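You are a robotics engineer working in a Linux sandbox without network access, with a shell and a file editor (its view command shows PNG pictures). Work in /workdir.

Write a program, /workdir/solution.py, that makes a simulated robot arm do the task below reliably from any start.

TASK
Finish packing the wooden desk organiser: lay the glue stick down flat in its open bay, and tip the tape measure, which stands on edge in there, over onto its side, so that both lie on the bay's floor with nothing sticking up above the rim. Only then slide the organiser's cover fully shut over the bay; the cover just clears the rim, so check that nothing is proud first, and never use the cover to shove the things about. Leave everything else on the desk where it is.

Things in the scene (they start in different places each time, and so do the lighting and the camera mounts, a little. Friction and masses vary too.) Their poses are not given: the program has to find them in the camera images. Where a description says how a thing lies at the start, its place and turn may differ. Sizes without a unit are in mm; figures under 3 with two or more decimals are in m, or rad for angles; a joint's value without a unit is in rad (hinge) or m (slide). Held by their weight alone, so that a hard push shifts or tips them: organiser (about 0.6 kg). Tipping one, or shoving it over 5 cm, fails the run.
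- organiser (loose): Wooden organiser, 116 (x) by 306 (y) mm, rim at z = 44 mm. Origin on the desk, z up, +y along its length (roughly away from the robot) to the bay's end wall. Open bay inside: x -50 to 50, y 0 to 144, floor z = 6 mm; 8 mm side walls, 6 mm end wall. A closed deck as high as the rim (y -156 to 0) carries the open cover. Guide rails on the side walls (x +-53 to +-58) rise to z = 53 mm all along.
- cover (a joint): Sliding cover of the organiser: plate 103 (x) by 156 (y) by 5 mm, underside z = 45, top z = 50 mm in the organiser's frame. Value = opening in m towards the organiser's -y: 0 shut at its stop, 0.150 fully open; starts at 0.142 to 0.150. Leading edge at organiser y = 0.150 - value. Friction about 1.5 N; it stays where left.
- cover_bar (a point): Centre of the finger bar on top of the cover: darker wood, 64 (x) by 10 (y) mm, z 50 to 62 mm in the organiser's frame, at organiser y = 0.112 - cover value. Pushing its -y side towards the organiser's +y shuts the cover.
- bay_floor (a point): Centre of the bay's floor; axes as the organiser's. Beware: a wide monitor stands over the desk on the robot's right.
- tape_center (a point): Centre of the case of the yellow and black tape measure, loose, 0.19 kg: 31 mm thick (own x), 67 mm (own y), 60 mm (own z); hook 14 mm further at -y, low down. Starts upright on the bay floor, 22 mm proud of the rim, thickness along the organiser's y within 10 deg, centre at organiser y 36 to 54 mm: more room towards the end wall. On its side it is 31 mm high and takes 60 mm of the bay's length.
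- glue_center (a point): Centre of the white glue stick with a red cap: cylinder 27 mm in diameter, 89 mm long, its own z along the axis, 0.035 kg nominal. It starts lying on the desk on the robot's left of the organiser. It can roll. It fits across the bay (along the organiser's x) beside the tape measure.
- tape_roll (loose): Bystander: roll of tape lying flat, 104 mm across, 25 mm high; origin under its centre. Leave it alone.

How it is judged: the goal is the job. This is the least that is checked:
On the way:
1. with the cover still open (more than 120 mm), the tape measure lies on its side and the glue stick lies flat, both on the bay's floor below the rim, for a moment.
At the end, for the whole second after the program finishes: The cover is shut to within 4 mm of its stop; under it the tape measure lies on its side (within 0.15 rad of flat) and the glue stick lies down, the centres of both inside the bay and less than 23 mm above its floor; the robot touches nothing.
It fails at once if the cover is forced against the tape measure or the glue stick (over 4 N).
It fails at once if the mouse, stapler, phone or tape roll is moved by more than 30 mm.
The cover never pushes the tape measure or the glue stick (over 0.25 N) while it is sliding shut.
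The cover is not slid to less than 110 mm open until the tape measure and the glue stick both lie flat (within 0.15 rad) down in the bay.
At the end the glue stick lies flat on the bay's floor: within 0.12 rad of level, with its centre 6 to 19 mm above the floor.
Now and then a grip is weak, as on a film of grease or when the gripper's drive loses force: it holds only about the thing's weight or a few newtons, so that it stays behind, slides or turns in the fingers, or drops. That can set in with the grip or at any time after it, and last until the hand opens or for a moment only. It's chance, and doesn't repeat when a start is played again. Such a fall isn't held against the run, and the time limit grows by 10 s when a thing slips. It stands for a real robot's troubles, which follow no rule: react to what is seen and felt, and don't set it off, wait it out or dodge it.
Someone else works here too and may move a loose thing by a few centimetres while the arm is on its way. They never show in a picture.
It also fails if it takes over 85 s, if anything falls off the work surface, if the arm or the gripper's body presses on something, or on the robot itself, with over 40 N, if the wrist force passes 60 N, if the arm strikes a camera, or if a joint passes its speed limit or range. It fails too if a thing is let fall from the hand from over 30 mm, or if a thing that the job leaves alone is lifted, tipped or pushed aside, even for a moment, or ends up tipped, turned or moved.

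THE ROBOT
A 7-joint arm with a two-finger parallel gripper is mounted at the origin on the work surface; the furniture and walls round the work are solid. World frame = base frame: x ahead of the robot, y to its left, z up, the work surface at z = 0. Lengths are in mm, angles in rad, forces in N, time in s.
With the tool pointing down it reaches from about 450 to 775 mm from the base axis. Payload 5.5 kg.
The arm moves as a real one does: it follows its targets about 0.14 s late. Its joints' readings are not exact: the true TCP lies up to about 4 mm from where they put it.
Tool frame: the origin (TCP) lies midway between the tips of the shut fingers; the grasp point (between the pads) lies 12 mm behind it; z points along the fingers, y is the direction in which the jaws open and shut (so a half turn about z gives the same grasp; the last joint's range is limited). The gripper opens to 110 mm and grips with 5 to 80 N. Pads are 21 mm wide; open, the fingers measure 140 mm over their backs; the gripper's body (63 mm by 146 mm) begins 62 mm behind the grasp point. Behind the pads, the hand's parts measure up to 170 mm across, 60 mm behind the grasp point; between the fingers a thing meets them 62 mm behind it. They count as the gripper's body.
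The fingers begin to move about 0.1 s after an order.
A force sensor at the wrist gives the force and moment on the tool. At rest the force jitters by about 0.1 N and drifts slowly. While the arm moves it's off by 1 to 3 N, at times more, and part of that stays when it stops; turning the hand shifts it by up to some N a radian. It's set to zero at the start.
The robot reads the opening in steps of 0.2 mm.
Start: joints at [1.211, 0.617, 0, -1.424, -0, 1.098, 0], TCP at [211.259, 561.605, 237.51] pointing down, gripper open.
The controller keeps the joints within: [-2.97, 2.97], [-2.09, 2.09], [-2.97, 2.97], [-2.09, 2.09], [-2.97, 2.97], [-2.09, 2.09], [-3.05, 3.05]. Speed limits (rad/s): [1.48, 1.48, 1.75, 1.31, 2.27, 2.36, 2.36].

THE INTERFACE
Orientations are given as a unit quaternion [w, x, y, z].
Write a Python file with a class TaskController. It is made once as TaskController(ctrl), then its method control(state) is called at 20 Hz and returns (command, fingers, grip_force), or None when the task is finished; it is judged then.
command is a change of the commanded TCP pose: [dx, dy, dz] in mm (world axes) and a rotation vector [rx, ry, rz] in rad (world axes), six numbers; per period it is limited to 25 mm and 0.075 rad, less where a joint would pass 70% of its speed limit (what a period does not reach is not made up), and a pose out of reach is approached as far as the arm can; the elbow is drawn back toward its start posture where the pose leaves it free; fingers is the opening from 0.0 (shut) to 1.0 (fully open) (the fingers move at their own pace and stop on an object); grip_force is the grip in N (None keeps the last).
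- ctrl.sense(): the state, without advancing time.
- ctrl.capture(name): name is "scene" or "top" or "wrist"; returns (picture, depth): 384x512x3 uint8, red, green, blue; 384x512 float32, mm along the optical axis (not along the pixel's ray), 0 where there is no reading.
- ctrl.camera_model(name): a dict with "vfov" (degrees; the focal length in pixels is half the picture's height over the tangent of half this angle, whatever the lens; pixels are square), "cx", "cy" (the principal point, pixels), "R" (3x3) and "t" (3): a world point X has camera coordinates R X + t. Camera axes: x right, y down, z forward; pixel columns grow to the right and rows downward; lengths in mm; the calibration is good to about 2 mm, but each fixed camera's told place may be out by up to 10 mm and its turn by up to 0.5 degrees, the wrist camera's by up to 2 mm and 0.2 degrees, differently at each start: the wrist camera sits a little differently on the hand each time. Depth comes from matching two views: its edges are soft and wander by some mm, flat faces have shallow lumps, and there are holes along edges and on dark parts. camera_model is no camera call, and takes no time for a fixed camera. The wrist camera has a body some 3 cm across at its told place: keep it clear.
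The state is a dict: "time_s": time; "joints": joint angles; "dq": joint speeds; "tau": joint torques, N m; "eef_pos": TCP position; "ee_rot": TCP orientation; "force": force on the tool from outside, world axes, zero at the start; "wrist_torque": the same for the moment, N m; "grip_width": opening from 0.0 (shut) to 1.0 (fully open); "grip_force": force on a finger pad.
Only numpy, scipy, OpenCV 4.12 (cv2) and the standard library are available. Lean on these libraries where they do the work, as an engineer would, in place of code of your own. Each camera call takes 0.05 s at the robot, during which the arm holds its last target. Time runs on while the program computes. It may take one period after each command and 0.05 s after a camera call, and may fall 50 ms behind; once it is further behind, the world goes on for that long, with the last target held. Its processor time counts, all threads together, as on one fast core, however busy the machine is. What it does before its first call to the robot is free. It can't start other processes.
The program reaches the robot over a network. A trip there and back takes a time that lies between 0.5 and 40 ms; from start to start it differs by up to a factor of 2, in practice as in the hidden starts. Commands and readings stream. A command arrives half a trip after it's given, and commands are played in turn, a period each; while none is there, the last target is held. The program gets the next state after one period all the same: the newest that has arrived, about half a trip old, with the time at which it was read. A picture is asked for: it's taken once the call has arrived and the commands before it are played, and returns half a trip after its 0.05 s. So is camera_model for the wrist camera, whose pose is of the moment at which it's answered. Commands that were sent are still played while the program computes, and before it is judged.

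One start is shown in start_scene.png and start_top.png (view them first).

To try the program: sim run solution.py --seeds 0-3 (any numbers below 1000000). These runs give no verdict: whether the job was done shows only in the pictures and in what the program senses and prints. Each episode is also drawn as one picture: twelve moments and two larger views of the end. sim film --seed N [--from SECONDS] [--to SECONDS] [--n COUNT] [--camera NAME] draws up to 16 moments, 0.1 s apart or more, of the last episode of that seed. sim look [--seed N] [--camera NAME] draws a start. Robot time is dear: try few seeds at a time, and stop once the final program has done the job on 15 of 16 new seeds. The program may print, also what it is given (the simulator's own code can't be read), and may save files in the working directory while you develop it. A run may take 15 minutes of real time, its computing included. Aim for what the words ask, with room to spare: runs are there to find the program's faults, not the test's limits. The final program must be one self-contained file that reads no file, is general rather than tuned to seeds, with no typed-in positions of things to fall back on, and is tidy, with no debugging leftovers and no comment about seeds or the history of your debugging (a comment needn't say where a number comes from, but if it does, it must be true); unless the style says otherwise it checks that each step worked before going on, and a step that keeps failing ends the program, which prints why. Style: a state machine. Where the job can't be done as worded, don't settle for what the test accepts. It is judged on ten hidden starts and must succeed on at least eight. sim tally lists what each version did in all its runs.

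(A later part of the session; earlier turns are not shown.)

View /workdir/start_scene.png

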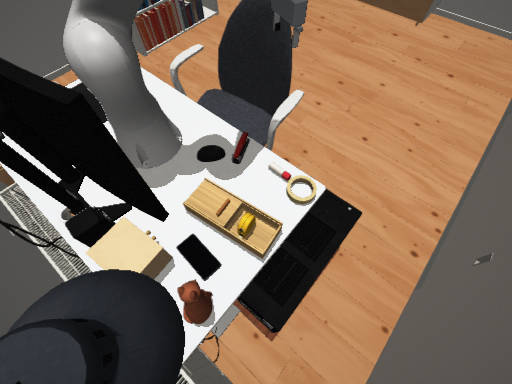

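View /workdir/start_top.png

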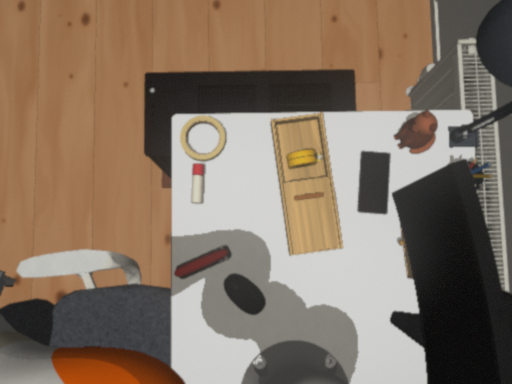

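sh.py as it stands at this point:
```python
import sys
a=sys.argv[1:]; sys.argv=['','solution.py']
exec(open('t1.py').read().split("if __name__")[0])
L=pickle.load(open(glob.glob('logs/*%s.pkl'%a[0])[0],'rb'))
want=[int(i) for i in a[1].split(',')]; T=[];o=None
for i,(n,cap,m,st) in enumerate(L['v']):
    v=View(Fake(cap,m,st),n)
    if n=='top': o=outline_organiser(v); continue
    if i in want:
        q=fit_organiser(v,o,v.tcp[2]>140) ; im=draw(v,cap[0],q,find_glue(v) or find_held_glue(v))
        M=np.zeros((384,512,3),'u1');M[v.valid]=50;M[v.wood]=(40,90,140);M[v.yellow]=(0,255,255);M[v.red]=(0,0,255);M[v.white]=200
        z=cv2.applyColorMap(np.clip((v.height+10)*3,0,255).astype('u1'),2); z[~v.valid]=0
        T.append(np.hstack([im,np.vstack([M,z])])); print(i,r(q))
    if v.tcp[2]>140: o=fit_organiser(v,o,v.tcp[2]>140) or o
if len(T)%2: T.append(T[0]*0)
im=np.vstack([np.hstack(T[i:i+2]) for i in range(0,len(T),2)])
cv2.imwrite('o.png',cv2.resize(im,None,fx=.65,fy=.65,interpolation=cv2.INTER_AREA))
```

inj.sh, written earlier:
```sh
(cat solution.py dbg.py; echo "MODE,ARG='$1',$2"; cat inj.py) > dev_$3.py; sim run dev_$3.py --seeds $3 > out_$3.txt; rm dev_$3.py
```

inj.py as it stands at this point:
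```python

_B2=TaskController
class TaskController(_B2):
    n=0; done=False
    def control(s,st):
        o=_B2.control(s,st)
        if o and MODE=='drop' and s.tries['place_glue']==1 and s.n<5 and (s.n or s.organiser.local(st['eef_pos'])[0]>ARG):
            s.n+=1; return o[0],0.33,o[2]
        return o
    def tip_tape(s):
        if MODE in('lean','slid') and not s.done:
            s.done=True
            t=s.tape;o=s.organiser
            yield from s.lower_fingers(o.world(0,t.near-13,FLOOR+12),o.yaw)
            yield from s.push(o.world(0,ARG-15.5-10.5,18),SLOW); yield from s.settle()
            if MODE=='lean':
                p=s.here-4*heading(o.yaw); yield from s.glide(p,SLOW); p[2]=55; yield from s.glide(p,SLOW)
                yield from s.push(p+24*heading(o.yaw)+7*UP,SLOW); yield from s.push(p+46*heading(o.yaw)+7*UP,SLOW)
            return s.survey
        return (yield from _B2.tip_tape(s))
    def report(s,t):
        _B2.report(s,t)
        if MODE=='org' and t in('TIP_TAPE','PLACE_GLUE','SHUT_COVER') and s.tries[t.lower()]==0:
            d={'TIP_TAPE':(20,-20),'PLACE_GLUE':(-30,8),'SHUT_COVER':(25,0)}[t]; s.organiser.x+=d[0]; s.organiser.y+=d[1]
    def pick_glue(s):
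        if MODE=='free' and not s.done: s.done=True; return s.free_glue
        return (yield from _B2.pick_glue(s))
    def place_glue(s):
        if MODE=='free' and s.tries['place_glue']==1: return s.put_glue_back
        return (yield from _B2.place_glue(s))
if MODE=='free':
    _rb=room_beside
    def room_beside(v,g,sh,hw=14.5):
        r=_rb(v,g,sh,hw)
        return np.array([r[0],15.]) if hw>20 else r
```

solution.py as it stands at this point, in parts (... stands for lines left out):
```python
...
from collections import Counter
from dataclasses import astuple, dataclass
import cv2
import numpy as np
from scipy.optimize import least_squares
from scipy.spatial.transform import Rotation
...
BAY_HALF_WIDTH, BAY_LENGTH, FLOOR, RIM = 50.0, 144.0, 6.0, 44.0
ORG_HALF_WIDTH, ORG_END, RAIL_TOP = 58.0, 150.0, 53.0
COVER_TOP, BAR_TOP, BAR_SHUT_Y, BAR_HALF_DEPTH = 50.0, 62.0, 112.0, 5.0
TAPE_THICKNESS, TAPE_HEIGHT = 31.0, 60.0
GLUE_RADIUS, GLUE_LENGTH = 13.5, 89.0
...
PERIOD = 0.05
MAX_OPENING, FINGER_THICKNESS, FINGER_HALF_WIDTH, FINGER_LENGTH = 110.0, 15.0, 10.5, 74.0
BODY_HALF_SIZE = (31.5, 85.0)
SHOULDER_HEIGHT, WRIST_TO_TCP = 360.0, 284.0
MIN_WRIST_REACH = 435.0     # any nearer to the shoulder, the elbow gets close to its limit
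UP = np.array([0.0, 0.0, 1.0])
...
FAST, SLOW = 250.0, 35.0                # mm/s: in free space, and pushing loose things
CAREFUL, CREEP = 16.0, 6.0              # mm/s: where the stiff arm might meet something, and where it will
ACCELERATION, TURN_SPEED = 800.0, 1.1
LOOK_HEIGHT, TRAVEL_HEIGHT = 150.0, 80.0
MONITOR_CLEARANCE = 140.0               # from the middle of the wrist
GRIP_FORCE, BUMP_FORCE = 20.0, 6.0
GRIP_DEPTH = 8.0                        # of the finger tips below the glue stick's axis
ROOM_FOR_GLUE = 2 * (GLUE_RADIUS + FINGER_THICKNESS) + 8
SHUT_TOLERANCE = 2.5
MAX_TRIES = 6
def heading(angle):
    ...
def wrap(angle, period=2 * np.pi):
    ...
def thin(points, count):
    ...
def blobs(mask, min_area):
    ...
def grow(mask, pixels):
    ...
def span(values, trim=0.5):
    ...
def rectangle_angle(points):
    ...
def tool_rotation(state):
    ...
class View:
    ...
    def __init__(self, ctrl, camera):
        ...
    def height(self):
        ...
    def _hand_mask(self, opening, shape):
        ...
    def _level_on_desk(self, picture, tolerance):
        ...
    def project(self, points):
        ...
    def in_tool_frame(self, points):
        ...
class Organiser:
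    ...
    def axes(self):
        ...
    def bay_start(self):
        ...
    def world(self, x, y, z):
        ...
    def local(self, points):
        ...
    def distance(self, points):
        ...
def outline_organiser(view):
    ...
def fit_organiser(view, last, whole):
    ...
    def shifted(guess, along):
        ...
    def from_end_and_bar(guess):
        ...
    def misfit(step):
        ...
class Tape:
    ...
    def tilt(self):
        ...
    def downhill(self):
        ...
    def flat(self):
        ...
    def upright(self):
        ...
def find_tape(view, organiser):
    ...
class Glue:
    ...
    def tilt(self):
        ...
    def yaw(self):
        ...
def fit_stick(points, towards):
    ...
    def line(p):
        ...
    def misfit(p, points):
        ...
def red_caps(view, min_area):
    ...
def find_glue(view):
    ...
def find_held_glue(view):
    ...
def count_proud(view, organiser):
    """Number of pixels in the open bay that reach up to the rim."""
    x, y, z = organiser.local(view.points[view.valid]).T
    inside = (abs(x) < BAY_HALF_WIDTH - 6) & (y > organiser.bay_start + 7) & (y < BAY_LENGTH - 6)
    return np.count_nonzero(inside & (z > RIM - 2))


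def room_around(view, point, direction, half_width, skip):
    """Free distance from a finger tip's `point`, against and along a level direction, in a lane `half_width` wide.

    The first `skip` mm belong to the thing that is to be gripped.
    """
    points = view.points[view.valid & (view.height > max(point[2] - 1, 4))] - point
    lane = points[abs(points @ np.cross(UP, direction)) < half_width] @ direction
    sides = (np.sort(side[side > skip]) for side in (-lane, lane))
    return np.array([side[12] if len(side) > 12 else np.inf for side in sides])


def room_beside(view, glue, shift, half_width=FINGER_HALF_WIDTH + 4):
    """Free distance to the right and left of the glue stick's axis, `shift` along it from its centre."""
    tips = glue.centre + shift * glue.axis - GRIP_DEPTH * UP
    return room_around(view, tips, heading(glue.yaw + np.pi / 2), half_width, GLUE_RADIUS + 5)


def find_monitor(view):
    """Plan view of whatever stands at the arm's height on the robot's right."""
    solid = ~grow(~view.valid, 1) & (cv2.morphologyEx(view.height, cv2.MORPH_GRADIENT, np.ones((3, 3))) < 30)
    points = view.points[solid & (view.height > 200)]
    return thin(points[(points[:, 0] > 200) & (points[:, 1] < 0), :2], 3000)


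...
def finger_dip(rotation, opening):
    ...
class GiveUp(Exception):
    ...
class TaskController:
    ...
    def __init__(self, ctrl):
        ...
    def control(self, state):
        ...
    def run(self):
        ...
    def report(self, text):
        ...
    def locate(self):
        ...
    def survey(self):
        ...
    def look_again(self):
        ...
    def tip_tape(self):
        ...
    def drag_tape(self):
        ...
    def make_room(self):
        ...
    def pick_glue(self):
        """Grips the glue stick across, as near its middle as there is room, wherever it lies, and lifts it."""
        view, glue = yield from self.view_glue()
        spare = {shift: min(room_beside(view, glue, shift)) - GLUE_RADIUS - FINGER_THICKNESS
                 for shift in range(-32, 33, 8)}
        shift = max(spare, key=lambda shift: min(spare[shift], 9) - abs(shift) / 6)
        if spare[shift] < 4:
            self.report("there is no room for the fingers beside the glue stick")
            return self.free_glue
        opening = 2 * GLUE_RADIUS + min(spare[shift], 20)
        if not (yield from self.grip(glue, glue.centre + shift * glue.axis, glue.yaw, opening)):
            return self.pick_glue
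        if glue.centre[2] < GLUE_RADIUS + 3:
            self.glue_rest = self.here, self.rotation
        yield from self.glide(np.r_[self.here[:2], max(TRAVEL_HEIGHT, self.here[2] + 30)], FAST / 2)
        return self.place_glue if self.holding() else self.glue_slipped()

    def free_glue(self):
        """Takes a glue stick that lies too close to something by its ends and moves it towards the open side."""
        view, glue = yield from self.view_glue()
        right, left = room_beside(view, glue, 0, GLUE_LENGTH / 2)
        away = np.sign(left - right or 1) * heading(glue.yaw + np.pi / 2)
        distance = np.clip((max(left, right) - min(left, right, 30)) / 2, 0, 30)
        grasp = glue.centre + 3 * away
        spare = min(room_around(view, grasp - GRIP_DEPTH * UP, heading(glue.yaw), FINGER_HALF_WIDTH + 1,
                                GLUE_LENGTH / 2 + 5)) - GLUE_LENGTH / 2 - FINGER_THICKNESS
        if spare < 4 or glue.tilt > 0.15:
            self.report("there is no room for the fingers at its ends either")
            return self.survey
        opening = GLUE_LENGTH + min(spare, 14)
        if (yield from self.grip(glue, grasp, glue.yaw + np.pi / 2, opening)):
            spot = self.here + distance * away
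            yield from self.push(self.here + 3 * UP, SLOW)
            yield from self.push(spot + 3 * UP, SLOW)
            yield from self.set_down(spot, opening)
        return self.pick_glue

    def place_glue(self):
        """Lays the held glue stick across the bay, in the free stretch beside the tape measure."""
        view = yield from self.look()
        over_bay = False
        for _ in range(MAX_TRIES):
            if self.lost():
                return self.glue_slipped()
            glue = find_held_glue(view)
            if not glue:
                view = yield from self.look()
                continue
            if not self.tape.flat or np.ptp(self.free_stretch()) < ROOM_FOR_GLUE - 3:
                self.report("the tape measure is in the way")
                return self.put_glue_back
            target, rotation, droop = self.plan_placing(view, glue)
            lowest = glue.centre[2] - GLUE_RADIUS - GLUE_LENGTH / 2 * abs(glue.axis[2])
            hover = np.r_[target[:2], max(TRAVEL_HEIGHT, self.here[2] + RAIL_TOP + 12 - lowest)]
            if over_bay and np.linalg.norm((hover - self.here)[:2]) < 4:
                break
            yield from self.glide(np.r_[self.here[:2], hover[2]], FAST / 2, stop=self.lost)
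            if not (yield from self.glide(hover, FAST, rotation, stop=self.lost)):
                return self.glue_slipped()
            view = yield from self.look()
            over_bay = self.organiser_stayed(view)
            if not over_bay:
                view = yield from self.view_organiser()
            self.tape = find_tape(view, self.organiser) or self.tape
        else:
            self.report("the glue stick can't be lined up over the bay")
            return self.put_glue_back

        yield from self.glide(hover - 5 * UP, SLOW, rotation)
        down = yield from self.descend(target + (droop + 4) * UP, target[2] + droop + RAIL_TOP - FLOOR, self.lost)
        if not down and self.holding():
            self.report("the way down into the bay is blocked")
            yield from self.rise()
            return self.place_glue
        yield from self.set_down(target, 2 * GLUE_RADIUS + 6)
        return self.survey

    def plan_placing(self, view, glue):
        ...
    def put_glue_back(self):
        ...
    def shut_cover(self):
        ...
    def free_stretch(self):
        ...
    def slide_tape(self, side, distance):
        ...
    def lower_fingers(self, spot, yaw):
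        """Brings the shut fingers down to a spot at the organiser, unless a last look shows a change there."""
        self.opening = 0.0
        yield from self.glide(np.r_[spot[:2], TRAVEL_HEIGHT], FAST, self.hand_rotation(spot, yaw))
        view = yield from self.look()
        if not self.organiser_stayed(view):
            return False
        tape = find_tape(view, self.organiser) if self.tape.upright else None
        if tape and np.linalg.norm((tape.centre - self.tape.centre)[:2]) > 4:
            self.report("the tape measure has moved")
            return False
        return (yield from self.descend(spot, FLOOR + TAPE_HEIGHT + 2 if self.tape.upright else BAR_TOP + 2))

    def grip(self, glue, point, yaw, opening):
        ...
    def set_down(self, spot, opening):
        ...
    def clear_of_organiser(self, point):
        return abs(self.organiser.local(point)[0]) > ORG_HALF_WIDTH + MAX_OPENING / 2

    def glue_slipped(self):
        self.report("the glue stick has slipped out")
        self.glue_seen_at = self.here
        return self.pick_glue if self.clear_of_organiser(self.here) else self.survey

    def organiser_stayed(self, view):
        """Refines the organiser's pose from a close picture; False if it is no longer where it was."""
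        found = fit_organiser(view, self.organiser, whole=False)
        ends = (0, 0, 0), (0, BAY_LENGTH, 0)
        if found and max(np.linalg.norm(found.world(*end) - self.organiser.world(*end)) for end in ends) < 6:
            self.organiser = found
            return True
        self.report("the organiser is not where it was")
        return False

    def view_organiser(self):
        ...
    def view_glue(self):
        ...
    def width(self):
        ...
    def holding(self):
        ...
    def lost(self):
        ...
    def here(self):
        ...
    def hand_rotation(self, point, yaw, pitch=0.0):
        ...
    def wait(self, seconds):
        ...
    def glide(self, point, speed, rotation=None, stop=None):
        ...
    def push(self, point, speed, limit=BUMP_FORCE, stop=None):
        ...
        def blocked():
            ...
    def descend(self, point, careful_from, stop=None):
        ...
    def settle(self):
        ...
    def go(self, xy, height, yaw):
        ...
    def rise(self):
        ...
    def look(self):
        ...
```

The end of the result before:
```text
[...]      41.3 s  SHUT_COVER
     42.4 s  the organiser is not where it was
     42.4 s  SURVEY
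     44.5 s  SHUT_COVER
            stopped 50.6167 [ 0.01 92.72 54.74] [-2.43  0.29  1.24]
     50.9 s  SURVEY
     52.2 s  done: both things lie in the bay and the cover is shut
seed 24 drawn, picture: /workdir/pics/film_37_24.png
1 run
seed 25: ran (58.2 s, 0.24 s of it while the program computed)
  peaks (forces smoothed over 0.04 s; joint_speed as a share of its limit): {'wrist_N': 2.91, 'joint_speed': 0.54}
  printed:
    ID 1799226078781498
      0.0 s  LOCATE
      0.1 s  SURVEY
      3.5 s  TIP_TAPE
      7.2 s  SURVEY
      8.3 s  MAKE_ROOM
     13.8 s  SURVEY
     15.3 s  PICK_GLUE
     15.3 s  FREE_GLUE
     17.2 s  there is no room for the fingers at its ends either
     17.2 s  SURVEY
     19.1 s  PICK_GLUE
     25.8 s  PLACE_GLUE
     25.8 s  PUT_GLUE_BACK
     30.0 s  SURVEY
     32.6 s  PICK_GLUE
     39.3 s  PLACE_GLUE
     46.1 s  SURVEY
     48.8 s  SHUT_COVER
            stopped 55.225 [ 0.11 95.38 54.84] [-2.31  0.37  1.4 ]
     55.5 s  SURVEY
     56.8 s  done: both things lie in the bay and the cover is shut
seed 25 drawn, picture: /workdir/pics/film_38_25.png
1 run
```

```bash
cd /workdir; grep -E '#|PICK|SURV' out_21.txt | tail -12| cut -c1-190; grep '#' out_23.txt | head -5|cut -c1-190; sed -n '/PLACE/,/SURVEY/p' out_24.txt|cut -c1-190; grep -A3 FREE out_25.txt; grep -A3 SHUT out_24.txt out_21.txt| cut -c1-150; grep -B1 done out.txt | grep fit; python3 sh.py 781498 6,7,8,9; sim film --seed 21 --from 23 --to 26 --n 8 --camera wrist
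```

View /workdir/o.png

```text
     15.5 s  PICK_GLUE
            #6 find_glue {'centre': [497.77, 82.94, 12.33], 'axis': [0.94, -0.34, 0.01]}
            #7 find_glue {'centre': [496.83, 82.45, 12.37], 'axis': [0.94, -0.34, 0.01]}
            #8 find_held_glue {'centre': [497.22, 82.74, 87.21], 'axis': [0.94, -0.34, 0.01]}
     23.9 s  SURVEY
            #9 fit_organiser {'x': 457.46, 'y': -74.4, 'yaw': -0.06, 'opening': 145.49}
            #9 find_tape {'centre': [-0.2, 111.36, 30.13], 'turn': -0.01, 'near': 82.31, 'far': 140.44, 'top': 37.74, 'middle': [-0.32, 110.55, 36.54], 'slope': [0.0, 0.0]}
            #9 find_glue {'centre': [507.24, -73.06, 18.36], 'axis': [0.6, 0.8, 0.01]}
            #9 count_proud 0
            #10 fit_organiser {'x': 457.4, 'y': -73.41, 'yaw': -0.05, 'opening': 145.49}
     32.1 s  SURVEY
            #11 fit_organiser {'x': 457.69, 'y': -74.0, 'yaw': -0.05, 'opening': 0.4}
            #1 fit_organiser {'x': 463.97, 'y': -44.13, 'yaw': -0.19, 'opening': 148.02}
            #1 find_tape {'centre': [-0.92, 50.44, 57.6], 'turn': -0.07, 'near': 33.86, 'far': 68.07, 'top': 66.08, 'middle': [-1.41, 59.09, 61.44], 'slope': [0.03, -0.4]}
            #2 fit_organiser {'x': 463.39, 'y': -43.77, 'yaw': -0.19, 'opening': 148.02}
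            #2 find_tape {'centre': [-1.21, 51.3, 57.55], 'turn': -0.06, 'near': 35.02, 'far': 68.34, 'top': 66.04, 'middle': [-1.83, 57.24, 63.37], 'slope': [0.03, -0.19]}
            #3 fit_organiser {'x': 463.82, 'y': -43.73, 'yaw': -0.19, 'opening': 147.91}
     25.1 s  PLACE_GLUE
            #11 find_held_glue {'centre': [428.98, 132.08, 87.86], 'axis': [0.99, -0.12, 0.01]}
            #12 fit_organiser {'x': 454.87, 'y': 29.98, 'yaw': 0.12, 'opening': 145.24}
     27.8 s  the organiser is not where it was
            #13 fit_organiser {'x': 458.46, 'y': 29.91, 'yaw': 0.12, 'opening': 145.22}
            #14 fit_organiser {'x': 458.34, 'y': 29.87, 'yaw': 0.12, 'opening': 145.22}
            #14 find_tape {'centre': [-3.23, 112.02, 41.49], 'turn': -0.01, 'near': 82.58, 'far': 141.44, 'top': 38.14, 'middle': [-2.42, 110.87, 36.75], 'slope': [0.0, 0.0]}
            #14 find_held_glue {'centre': [522.75, 39.2, 158.36], 'axis': [0.99, 0.11, 0.01]}
            #15 fit_organiser {'x': 454.72, 'y': 29.67, 'yaw': 0.12, 'opening': 145.22}
            #15 find_tape {'centre': [-4.57, 112.0, 29.43], 'turn': 0.0, 'near': 81.56, 'far': 142.44, 'top': 37.75, 'middle': [-13.07, 108.44, 36.64], 'slope': [0.03, 0.01]}
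            #15 find_held_glue {'centre': [501.64, 35.17, 88.42], 'axis': [-0.11, 0.99, -0.0]}
            #16 fit_organiser {'x': 454.73, 'y': 29.81, 'yaw': 0.11, 'opening': 145.22}
            #16 find_tape {'centre': [-4.08, 111.6, 29.43], 'turn': -0.01, 'near': 81.15, 'far': 142.06, 'top': 37.78, 'middle': [-12.4, 107.78, 36.65], 'slope': [0.02, 0.01]}
            #16 find_held_glue {'centre': [497.19, 34.52, 88.36], 'axis': [-0.1, 1.0, 0.0]}
     38.6 s  SURVEY
     15.3 s  FREE_GLUE
            #6 find_glue {'centre': [425.76, 235.38, 12.47], 'axis': [0.95, 0.31, 0.01]}
     17.2 s  there is no room for the fingers at its ends either
     17.2 s  SURVEY
out_24.txt:     41.3 s  SHUT_COVER
out_24.txt-            #18 fit_organiser {'x': 458.69, 'y': 30.31, 'yaw': 0.12, 'opening': 145.39}
out_24.txt-     42.4 s  the organiser is not where it was
out_24.txt-     42.4 s  SURVEY
--
out_24.txt:     44.5 s  SHUT_COVER
out_24.txt-            #21 fit_organiser {'x': 458.7, 'y': 30.73, 'yaw': 0.11, 'opening': 145.38}
out_24.txt-            stopped 50.6167 [ 0.01 92.72 54.74] [-2.43  0.29  1.24]
out_24.txt-     50.9 s  SURVEY
--
out_21.txt:     25.8 s  SHUT_COVER
out_21.txt-            #10 fit_organiser {'x': 457.4, 'y': -73.41, 'yaw': -0.05, 'opening': 145.49}
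out_21.txt-            stopped 31.8 [ 0.13 93.31 56.25] [-2.29 -0.8   1.1 ]
out_21.txt-     32.1 s  SURVEY
            #16 fit_organiser {'x': 473.91, 'y': -30.3, 'yaw': 0.1, 'opening': 0.58}
            #11 fit_organiser {'x': 457.69, 'y': -74.0, 'yaw': -0.05, 'opening': 0.4}
            #12 fit_organiser {'x': 472.63, 'y': 21.39, 'yaw': 0.09, 'opening': 0.44}
            #11 fit_organiser {'x': 464.11, 'y': -43.98, 'yaw': -0.19, 'opening': 0.4}
            #22 fit_organiser {'x': 459.45, 'y': 30.46, 'yaw': 0.12, 'opening': 0.48}
            #17 fit_organiser {'x': 465.55, 'y': -55.62, 'yaw': -0.06, 'opening': 0.43}
6 None
7 {'x': 465.321, 'y': -55.867, 'yaw': -0.061, 'opening': 145.683}
8 None
9 None
picture: /workdir/pics/part_0_21.png
```

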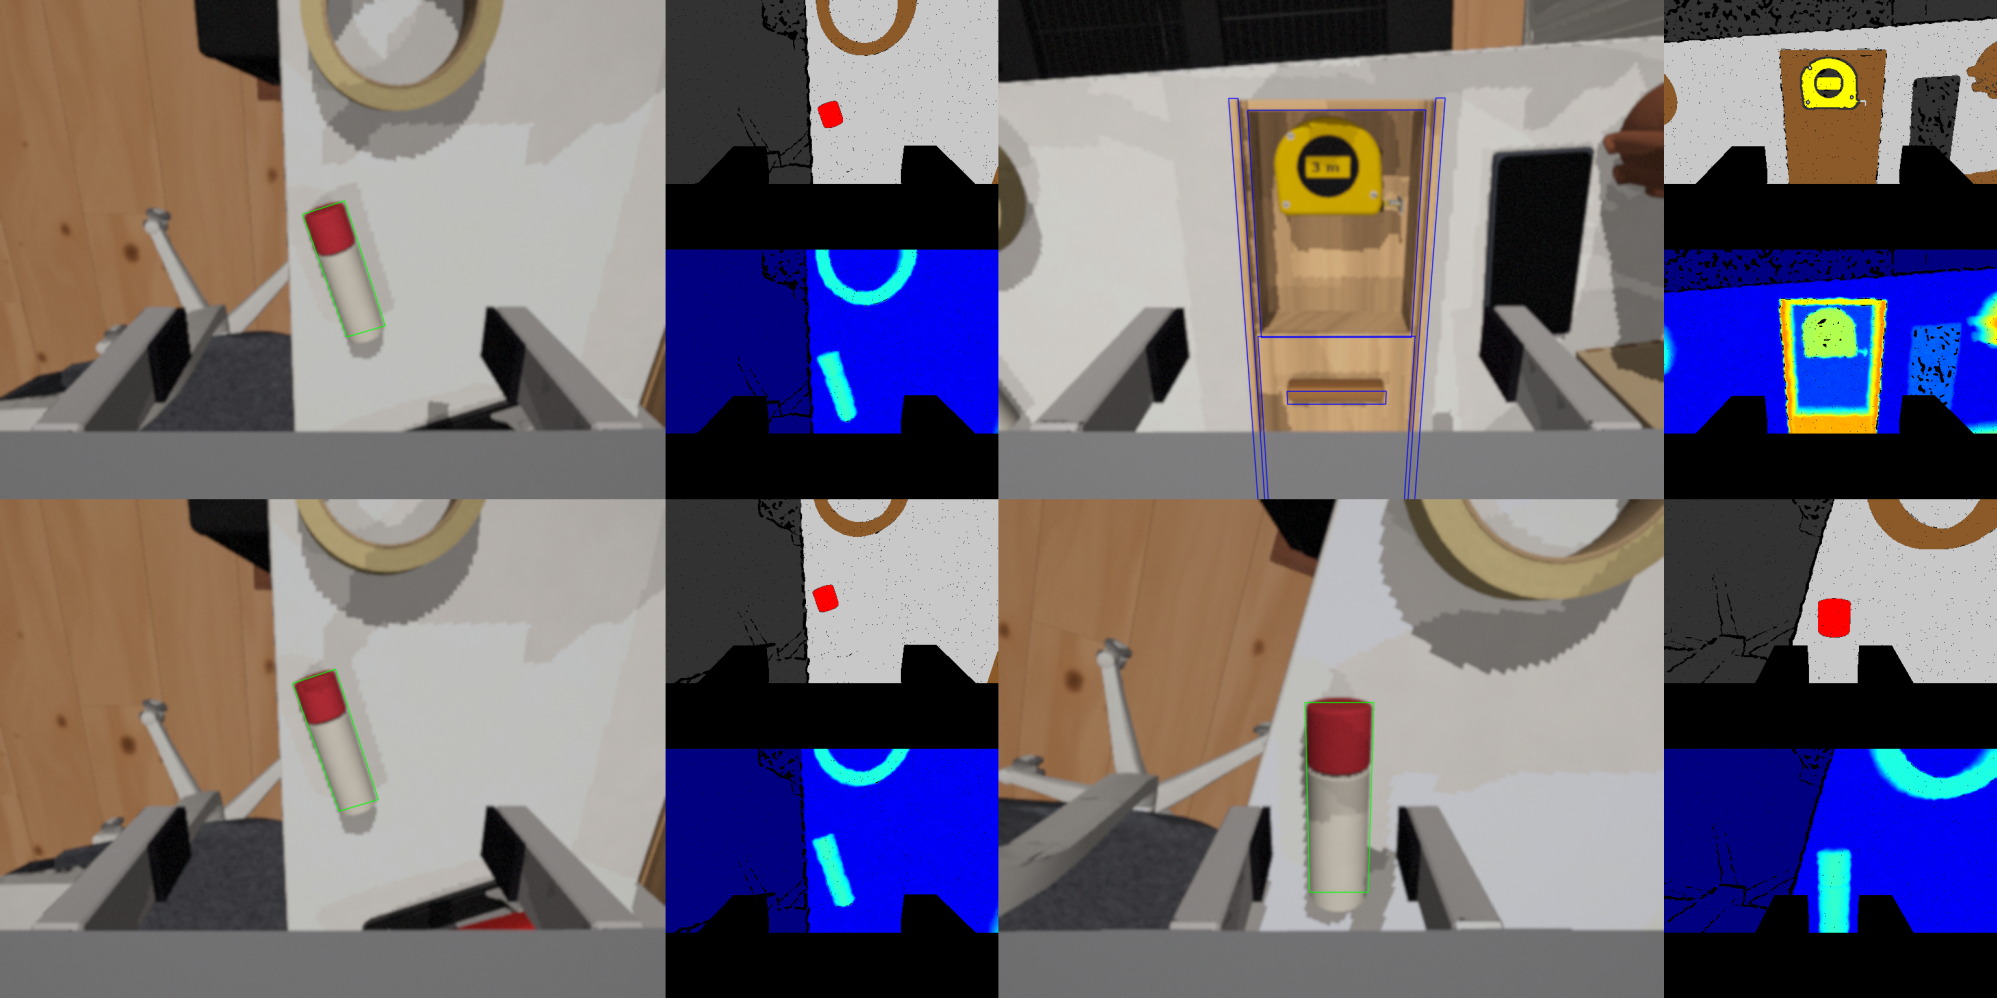

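```bash
cd /workdir; python3 - <<'E'
exec(open('ed.py').read())
rep('def room_around','def find_monitor','''def obstacles_round(view, glue):
    """Points above the desk near the glue stick, without the stick and the smear along its outline."""
    offset = view.points - glue.centre
    along = offset @ glue.axis
    distance = np.linalg.norm(offset, axis=2)
    own = (abs(along) < GLUE_LENGTH / 2 + 2) & (distance ** 2 - along ** 2 < (GLUE_RADIUS + 2) ** 2)
    return view.points[view.valid & ~grow(own & (view.height > 6), 6) & (view.height > 4) & (distance < 150)]


def room(obstacles, point, yaw, half_width):
    """Free distance against and along `yaw`, in a lane, for finger tips that grip the glue stick at `point`."""
    offset = obstacles[obstacles[:, 2] > point[2] - GRIP_DEPTH - 1] - point
    lane = offset[abs(offset @ heading(yaw + np.pi / 2)) < half_width] @ heading(yaw)
    sides = np.sort(-lane[lane < 0]), np.sort(lane[lane > 0])
    return np.array([side[15] if len(side) > 15 else 150.0 for side in sides])


''')
rep("        spare = {shift: min(room_beside","        shift = max(spare",'''        obstacles = obstacles_round(view, glue)
        spare = {shift: min(room(obstacles, glue.centre + shift * glue.axis, glue.yaw + np.pi / 2, FINGER_HALF_WIDTH + 4))
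                 - GLUE_RADIUS - FINGER_THICKNESS for shift in range(-32, 33, 8)}
''')
rep("        right, left = room_beside","        if spare < 4 or",'''        obstacles = obstacles_round(view, glue)
        right, left = room(obstacles, glue.centre, glue.yaw + np.pi / 2, GLUE_LENGTH / 2)
        away = np.sign(left - right or 1) * heading(glue.yaw + np.pi / 2)
        distance = min(abs(left - right) / 2, 25)
        grasp = glue.centre + 3 * away
        spare = min(room(obstacles, grasp, glue.yaw, FINGER_HALF_WIDTH + 2)) - GLUE_LENGTH / 2 - FINGER_THICKNESS
''')
sub("if not self.tape.flat or np.ptp","if self.tape.top > RIM or np.ptp")
sub("over_bay = self.organiser_stayed(view)","over_bay = self.organiser_stayed(view, tolerance=15)")
sub("if not self.organiser_stayed(view):","if not self.organiser_stayed(view, tolerance=5):")
sub("def organiser_stayed(self, view):","def organiser_stayed(self, view, tolerance):")
sub("for end in ends) < 6:","for end in ends) < tolerance:")
sub('''        if found and max(np.linalg.norm(found.world(*end) - self.organiser.world(*end)) for end in ends) < tolerance:
''','''        if found and all(np.linalg.norm(found.world(*end) - self.organiser.world(*end)) < tolerance for end in ends):
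''')
save()
t=open('inj.py').read()
t=t[:t.index("if MODE=='free':\n    _rb")]+'''if MODE=='free':
    _rb=room
    def room(o,p,y,hw):
        r=_rb(o,p,y,hw)
        if hw!=14.5: print('room',r)
        return np.array([r[0],15.]) if hw>20 else r
'''
t=t.replace("MODE=='free' and s.tries['place_glue']==1","MODE=='back'")
open('inj.py','w').write(t)
E
sh inj.sh drop -112 30 & sh inj.sh drop -95 31 & sh inj.sh lean 88 32 & wait; sh inj.sh slid 76 33 & sh inj.sh slid 102 34 & sh inj.sh free 0 35 & wait; cat out_3[0-5].txt > out.txt; grep -v '#' out.txt
```

```text
seed 30: ran (46.86 s, 0.2 s of it while the program computed)
  peaks (forces smoothed over 0.04 s; joint_speed as a share of its limit): {'wrist_N': 2.23, 'joint_speed': 0.57}
  printed:
    ID 1799226169627538
      0.0 s  LOCATE
      0.1 s  SURVEY
      3.2 s  TIP_TAPE
      6.9 s  SURVEY
      8.1 s  MAKE_ROOM
     13.3 s  SURVEY
     14.8 s  PICK_GLUE
     21.4 s  PLACE_GLUE
     23.1 s  the glue stick has slipped out
     23.1 s  SURVEY
     25.1 s  PICK_GLUE
     28.9 s  the glue stick has moved
     28.9 s  PICK_GLUE
     32.9 s  the glue stick has moved
     32.9 s  PICK_GLUE
     36.9 s  the glue stick has moved
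     36.9 s  PICK_GLUE
     41.0 s  the glue stick has moved
     41.0 s  PICK_GLUE
     45.0 s  the glue stick has moved
     45.0 s  PICK_GLUE
     45.0 s  giving up: pick_glue keeps failing
seed 30 drawn, picture: /workdir/pics/film_40_30.png
1 run
seed 31: ran (81.96 s, 0.1 s of it while the program computed)
  peaks (forces smoothed over 0.04 s; joint_speed as a share of its limit): {'wrist_N': 1.86, 'joint_speed': 0.51}; upsets: ['glue_stick was moved 18 mm at 1.3 s']
  printed:
    ID 1799226169590974
      0.0 s  LOCATE
      0.1 s  SURVEY
      3.1 s  TIP_TAPE
      6.8 s  SURVEY
      8.0 s  MAKE_ROOM
     13.2 s  SURVEY
     14.7 s  PICK_GLUE
     21.1 s  PLACE_GLUE
     23.2 s  the glue stick has slipped out
     23.2 s  SURVEY
     25.1 s  PICK_GLUE
     26.1 s  there is no room for the fingers beside the glue stick
     26.1 s  FREE_GLUE
     34.5 s  PICK_GLUE
     37.5 s  there is no room for the fingers beside the glue stick
     37.5 s  FREE_GLUE
     45.9 s  PICK_GLUE
     48.9 s  there is no room for the fingers beside the glue stick
     48.9 s  FREE_GLUE
     57.2 s  PICK_GLUE
     60.2 s  there is no room for the fingers beside the glue stick
     60.2 s  FREE_GLUE
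     68.5 s  PICK_GLUE
     71.5 s  there is no room for the fingers beside the glue stick
     71.5 s  FREE_GLUE
     79.9 s  PICK_GLUE
     79.9 s  giving up: pick_glue keeps failing
seed 31 drawn, picture: /workdir/pics/film_39_31.png
1 run
seed 32: ran (57.37 s, 0.16 s of it while the program computed)
  peaks (forces smoothed over 0.04 s; joint_speed as a share of its limit): {'wrist_N': 17.25, 'joint_speed': 0.46}
  printed:
    ID 1799226169651438
      0.0 s  LOCATE
      0.1 s  SURVEY
      3.8 s  TIP_TAPE
     12.5 s  SURVEY
     13.7 s  TIP_TAPE
            stopped 16.9167 [  1.1  131.49  62.08] [ 2.69 -0.04 13.55]
     16.9 s  SURVEY
     18.2 s  TIP_TAPE
            stopped 21.475 [  1.09 129.8   62.34] [ 4.05  1.35 18.09]
     21.5 s  SURVEY
     22.7 s  TIP_TAPE
            stopped 25.975 [  1.07 130.61  62.05] [ 2.15  0.72 13.34]
     26.0 s  SURVEY
     27.2 s  TIP_TAPE
     31.0 s  SURVEY
     32.2 s  PICK_GLUE
     38.2 s  PLACE_GLUE
     45.5 s  SURVEY
     48.2 s  SHUT_COVER
            stopped 54.4167 [ 0.11 93.86 54.07] [-2.91 -0.32  2.23]
     54.7 s  SURVEY
     56.0 s  done: both things lie in the bay and the cover is shut
seed 32 drawn, picture: /workdir/pics/film_41_32.png
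1 run
seed 33: ran (47.53 s, 0.22 s of it while the program computed)
  peaks (forces smoothed over 0.04 s; joint_speed as a share of its limit): {'wrist_N': 4.87, 'joint_speed': 0.53}; upsets: ['glue_stick was moved 18 mm at 1.6 s']
  printed:
    ID 1799226238910346
      0.0 s  LOCATE
      0.1 s  SURVEY
      3.1 s  TIP_TAPE
      8.6 s  SURVEY
     10.1 s  TIP_TAPE
     15.9 s  SURVEY
     17.4 s  TIP_TAPE
     21.0 s  SURVEY
     22.2 s  PICK_GLUE
     28.6 s  PLACE_GLUE
     35.3 s  SURVEY
     38.0 s  SHUT_COVER
     44.9 s  SURVEY
     46.1 s  done: both things lie in the bay and the cover is shut
seed 33 drawn, picture: /workdir/pics/film_43_33.png
1 run
seed 34: ran (48.82 s, 0.22 s of it while the program computed)
  peaks (forces smoothed over 0.04 s; joint_speed as a share of its limit): {'wrist_N': 3.06, 'joint_speed': 0.53}
  printed:
    ID 1799226238913917
      0.0 s  LOCATE
      0.1 s  SURVEY
      3.4 s  TIP_TAPE
      9.7 s  SURVEY
     11.2 s  TIP_TAPE
     14.8 s  SURVEY
     16.0 s  MAKE_ROOM
     21.5 s  SURVEY
     23.0 s  PICK_GLUE
     29.5 s  PLACE_GLUE
     36.6 s  SURVEY
     39.3 s  SHUT_COVER
     46.2 s  SURVEY
     47.4 s  done: both things lie in the bay and the cover is shut
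seed 34 drawn, picture: /workdir/pics/film_44_34.png
1 run
seed 35: ran (51.11 s, 0.27 s of it while the program computed)
  peaks (forces smoothed over 0.04 s; joint_speed as a share of its limit): {'wrist_N': 3.19, 'joint_speed': 0.5}; upsets: ['glue_stick was moved 22 mm at 1.2 s']
  printed:
    ID 1799226239222383
      0.0 s  LOCATE
      0.1 s  SURVEY
      3.3 s  TIP_TAPE
      7.0 s  SURVEY
      8.2 s  MAKE_ROOM
     13.5 s  SURVEY
     15.0 s  PICK_GLUE
     15.0 s  FREE_GLUE
    room [124.4 150. ]
    room [150.   104.68]
     24.1 s  PICK_GLUE
     32.2 s  PLACE_GLUE
     38.9 s  SURVEY
     41.6 s  SHUT_COVER
            stopped 48.15 [ 0.09 95.42 54.26] [-2.92 -0.13  1.05]
     48.5 s  SURVEY
     49.7 s  done: both things lie in the bay and the cover is shut
seed 35 drawn, picture: /workdir/pics/film_42_35.png
1 run
```

```bash
cd /workdir; sed -n '/slipped/,$p' out_30.txt | grep '#' | head -8 | cut -c1-190;  sed -n '/slipped/,$p' out_31.txt | grep '#' | head -10| cut -c1-190; grep find_tape out_32.txt | cut -c1-190; python3 sh.py 627538 9,10,11,12; cp o.png o2.png; python3 sh.py 590974 10,11,12,13; cp o.png o3.png; python3 sh.py 651438 3,4
```

View /workdir/o2.png

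View /workdir/o3.png

View /workdir/o.png

```text
            #9 fit_organiser {'x': 466.34, 'y': 8.76, 'yaw': 0.05, 'opening': 145.16}
            #9 find_tape {'centre': [3.24, 108.9, 30.27], 'turn': 0.09, 'near': 78.92, 'far': 139.11, 'top': 37.97, 'middle': [3.84, 108.52, 36.69], 'slope': [-0.0, 0.01]}
            #9 find_glue {'centre': [539.44, 111.53, 12.53], 'axis': [-1.0, 0.01, 0.01]}
            #10 find_glue {'centre': [539.88, 111.4, 12.67], 'axis': [-1.0, 0.0, 0.01]}
            #11 find_glue {'centre': [558.05, 110.52, 12.38], 'axis': [-1.0, 0.01, 0.0]}
            #12 find_glue {'centre': [539.48, 111.12, 12.55], 'axis': [-1.0, 0.01, 0.01]}
            #13 find_glue {'centre': [557.97, 110.54, 12.37], 'axis': [-1.0, 0.02, -0.0]}
            #14 find_glue {'centre': [539.66, 110.96, 12.7], 'axis': [-1.0, 0.01, 0.01]}
            #9 fit_organiser {'x': 473.4, 'y': 33.19, 'yaw': 0.07, 'opening': 148.25}
            #9 find_tape {'centre': [0.82, 112.64, 30.71], 'turn': 0.04, 'near': 82.68, 'far': 142.64, 'top': 37.97, 'middle': [1.55, 112.08, 36.75], 'slope': [-0.0, 0.0]}
            #9 find_glue {'centre': [543.04, 117.09, 12.61], 'axis': [-0.97, -0.26, 0.01]}
            #10 find_glue {'centre': [543.46, 117.78, 12.46], 'axis': [-0.97, -0.24, 0.01]}
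            #11 find_glue {'centre': [543.48, 117.52, 12.55], 'axis': [-0.97, -0.25, 0.01]}
            #12 find_glue {'centre': [543.14, 120.07, 12.57], 'axis': [-0.97, -0.25, 0.01]}
            #13 find_glue {'centre': [543.71, 123.03, 12.66], 'axis': [-0.97, -0.24, 0.01]}
            #14 find_glue {'centre': [542.99, 122.76, 12.58], 'axis': [-0.97, -0.24, 0.01]}
            #15 find_glue {'centre': [543.14, 125.51, 12.63], 'axis': [-0.97, -0.24, 0.01]}
            #16 find_glue {'centre': [544.8, 123.6, 12.6], 'axis': [-0.97, -0.24, 0.01]}
            #2 find_tape {'centre': [0.83, 43.44, 57.8], 'turn': 0.05, 'near': 27.35, 'far': 59.89, 'top': 66.34, 'middle': [1.2, 52.53, 59.64], 'slope': [-0.02, -0.61]}
            #3 find_tape {'centre': [0.89, 42.86, 57.78], 'turn': 0.06, 'near': 26.7, 'far': 59.3, 'top': 66.3, 'middle': [0.81, 48.62, 63.77], 'slope': [-0.0, -0.17]}
            #4 find_tape {'centre': [1.9, 122.91, 56.23], 'turn': -0.02, 'near': 102.69, 'far': 143.22, 'top': 64.53, 'middle': [1.89, 119.85, 56.94], 'slope': [-0.03, 0.28]}
            #5 find_tape None
            #6 find_tape {'centre': [1.99, 122.85, 55.94], 'turn': 0.02, 'near': 102.33, 'far': 143.6, 'top': 64.22, 'middle': [2.04, 119.6, 56.92], 'slope': [-0.01, 0.28]}
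            #7 find_tape None
            #8 find_tape {'centre': [1.93, 122.12, 55.41], 'turn': -0.01, 'near': 101.46, 'far': 142.79, 'top': 63.73, 'middle': [2.17, 119.24, 56.51], 'slope': [-0.01, 0.27]}
            #9 find_tape None
            #10 find_tape {'centre': [2.66, 121.47, 53.87], 'turn': -0.03, 'near': 100.34, 'far': 142.8, 'top': 62.27, 'middle': [2.75, 118.3, 54.72], 'slope': [-0.0, 0.4]}
            #11 find_tape None
            #12 find_tape {'centre': [2.05, 108.42, 30.63], 'turn': 0.05, 'near': 79.1, 'far': 137.7, 'top': 37.9, 'middle': [2.69, 107.72, 36.68], 'slope': [-0.0, 0.01]}
            #16 find_tape {'centre': [2.64, 109.15, 29.25], 'turn': 0.0, 'near': 78.65, 'far': 139.63, 'top': 37.61, 'middle': [-8.38, 105.54, 36.46], 'slope': [0.04, 0.01]}
            #17 find_tape {'centre': [2.14, 108.51, 30.86], 'turn': 0.03, 'near': 78.7, 'far': 138.09, 'top': 37.88, 'middle': [2.69, 107.98, 36.56], 'slope': [-0.0, 0.01]}
9 {'x': 466.341, 'y': 8.757, 'yaw': 0.048, 'opening': 145.161}
10 {'x': 466.636, 'y': 8.692, 'yaw': 0.049, 'opening': 145.161}
11 {'x': 466.078, 'y': 8.057, 'yaw': 0.051, 'opening': 145.161}
12 {'x': 466.254, 'y': 8.553, 'yaw': 0.048, 'opening': 145.161}
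10 {'x': 473.063, 'y': 33.164, 'yaw': 0.063, 'opening': 148.25}
11 {'x': 473.083, 'y': 33.135, 'yaw': 0.062, 'opening': 148.25}
12 {'x': 465.301, 'y': 35.603, 'yaw': 0.066, 'opening': 148.25}
13 {'x': 473.239, 'y': 32.735, 'yaw': 0.065, 'opening': 148.25}
3 {'x': 475.2, 'y': 45.97, 'yaw': 0.018, 'opening': 146.232}
4 {'x': 475.067, 'y': 46.112, 'yaw': 0.02, 'opening': 146.524}
```

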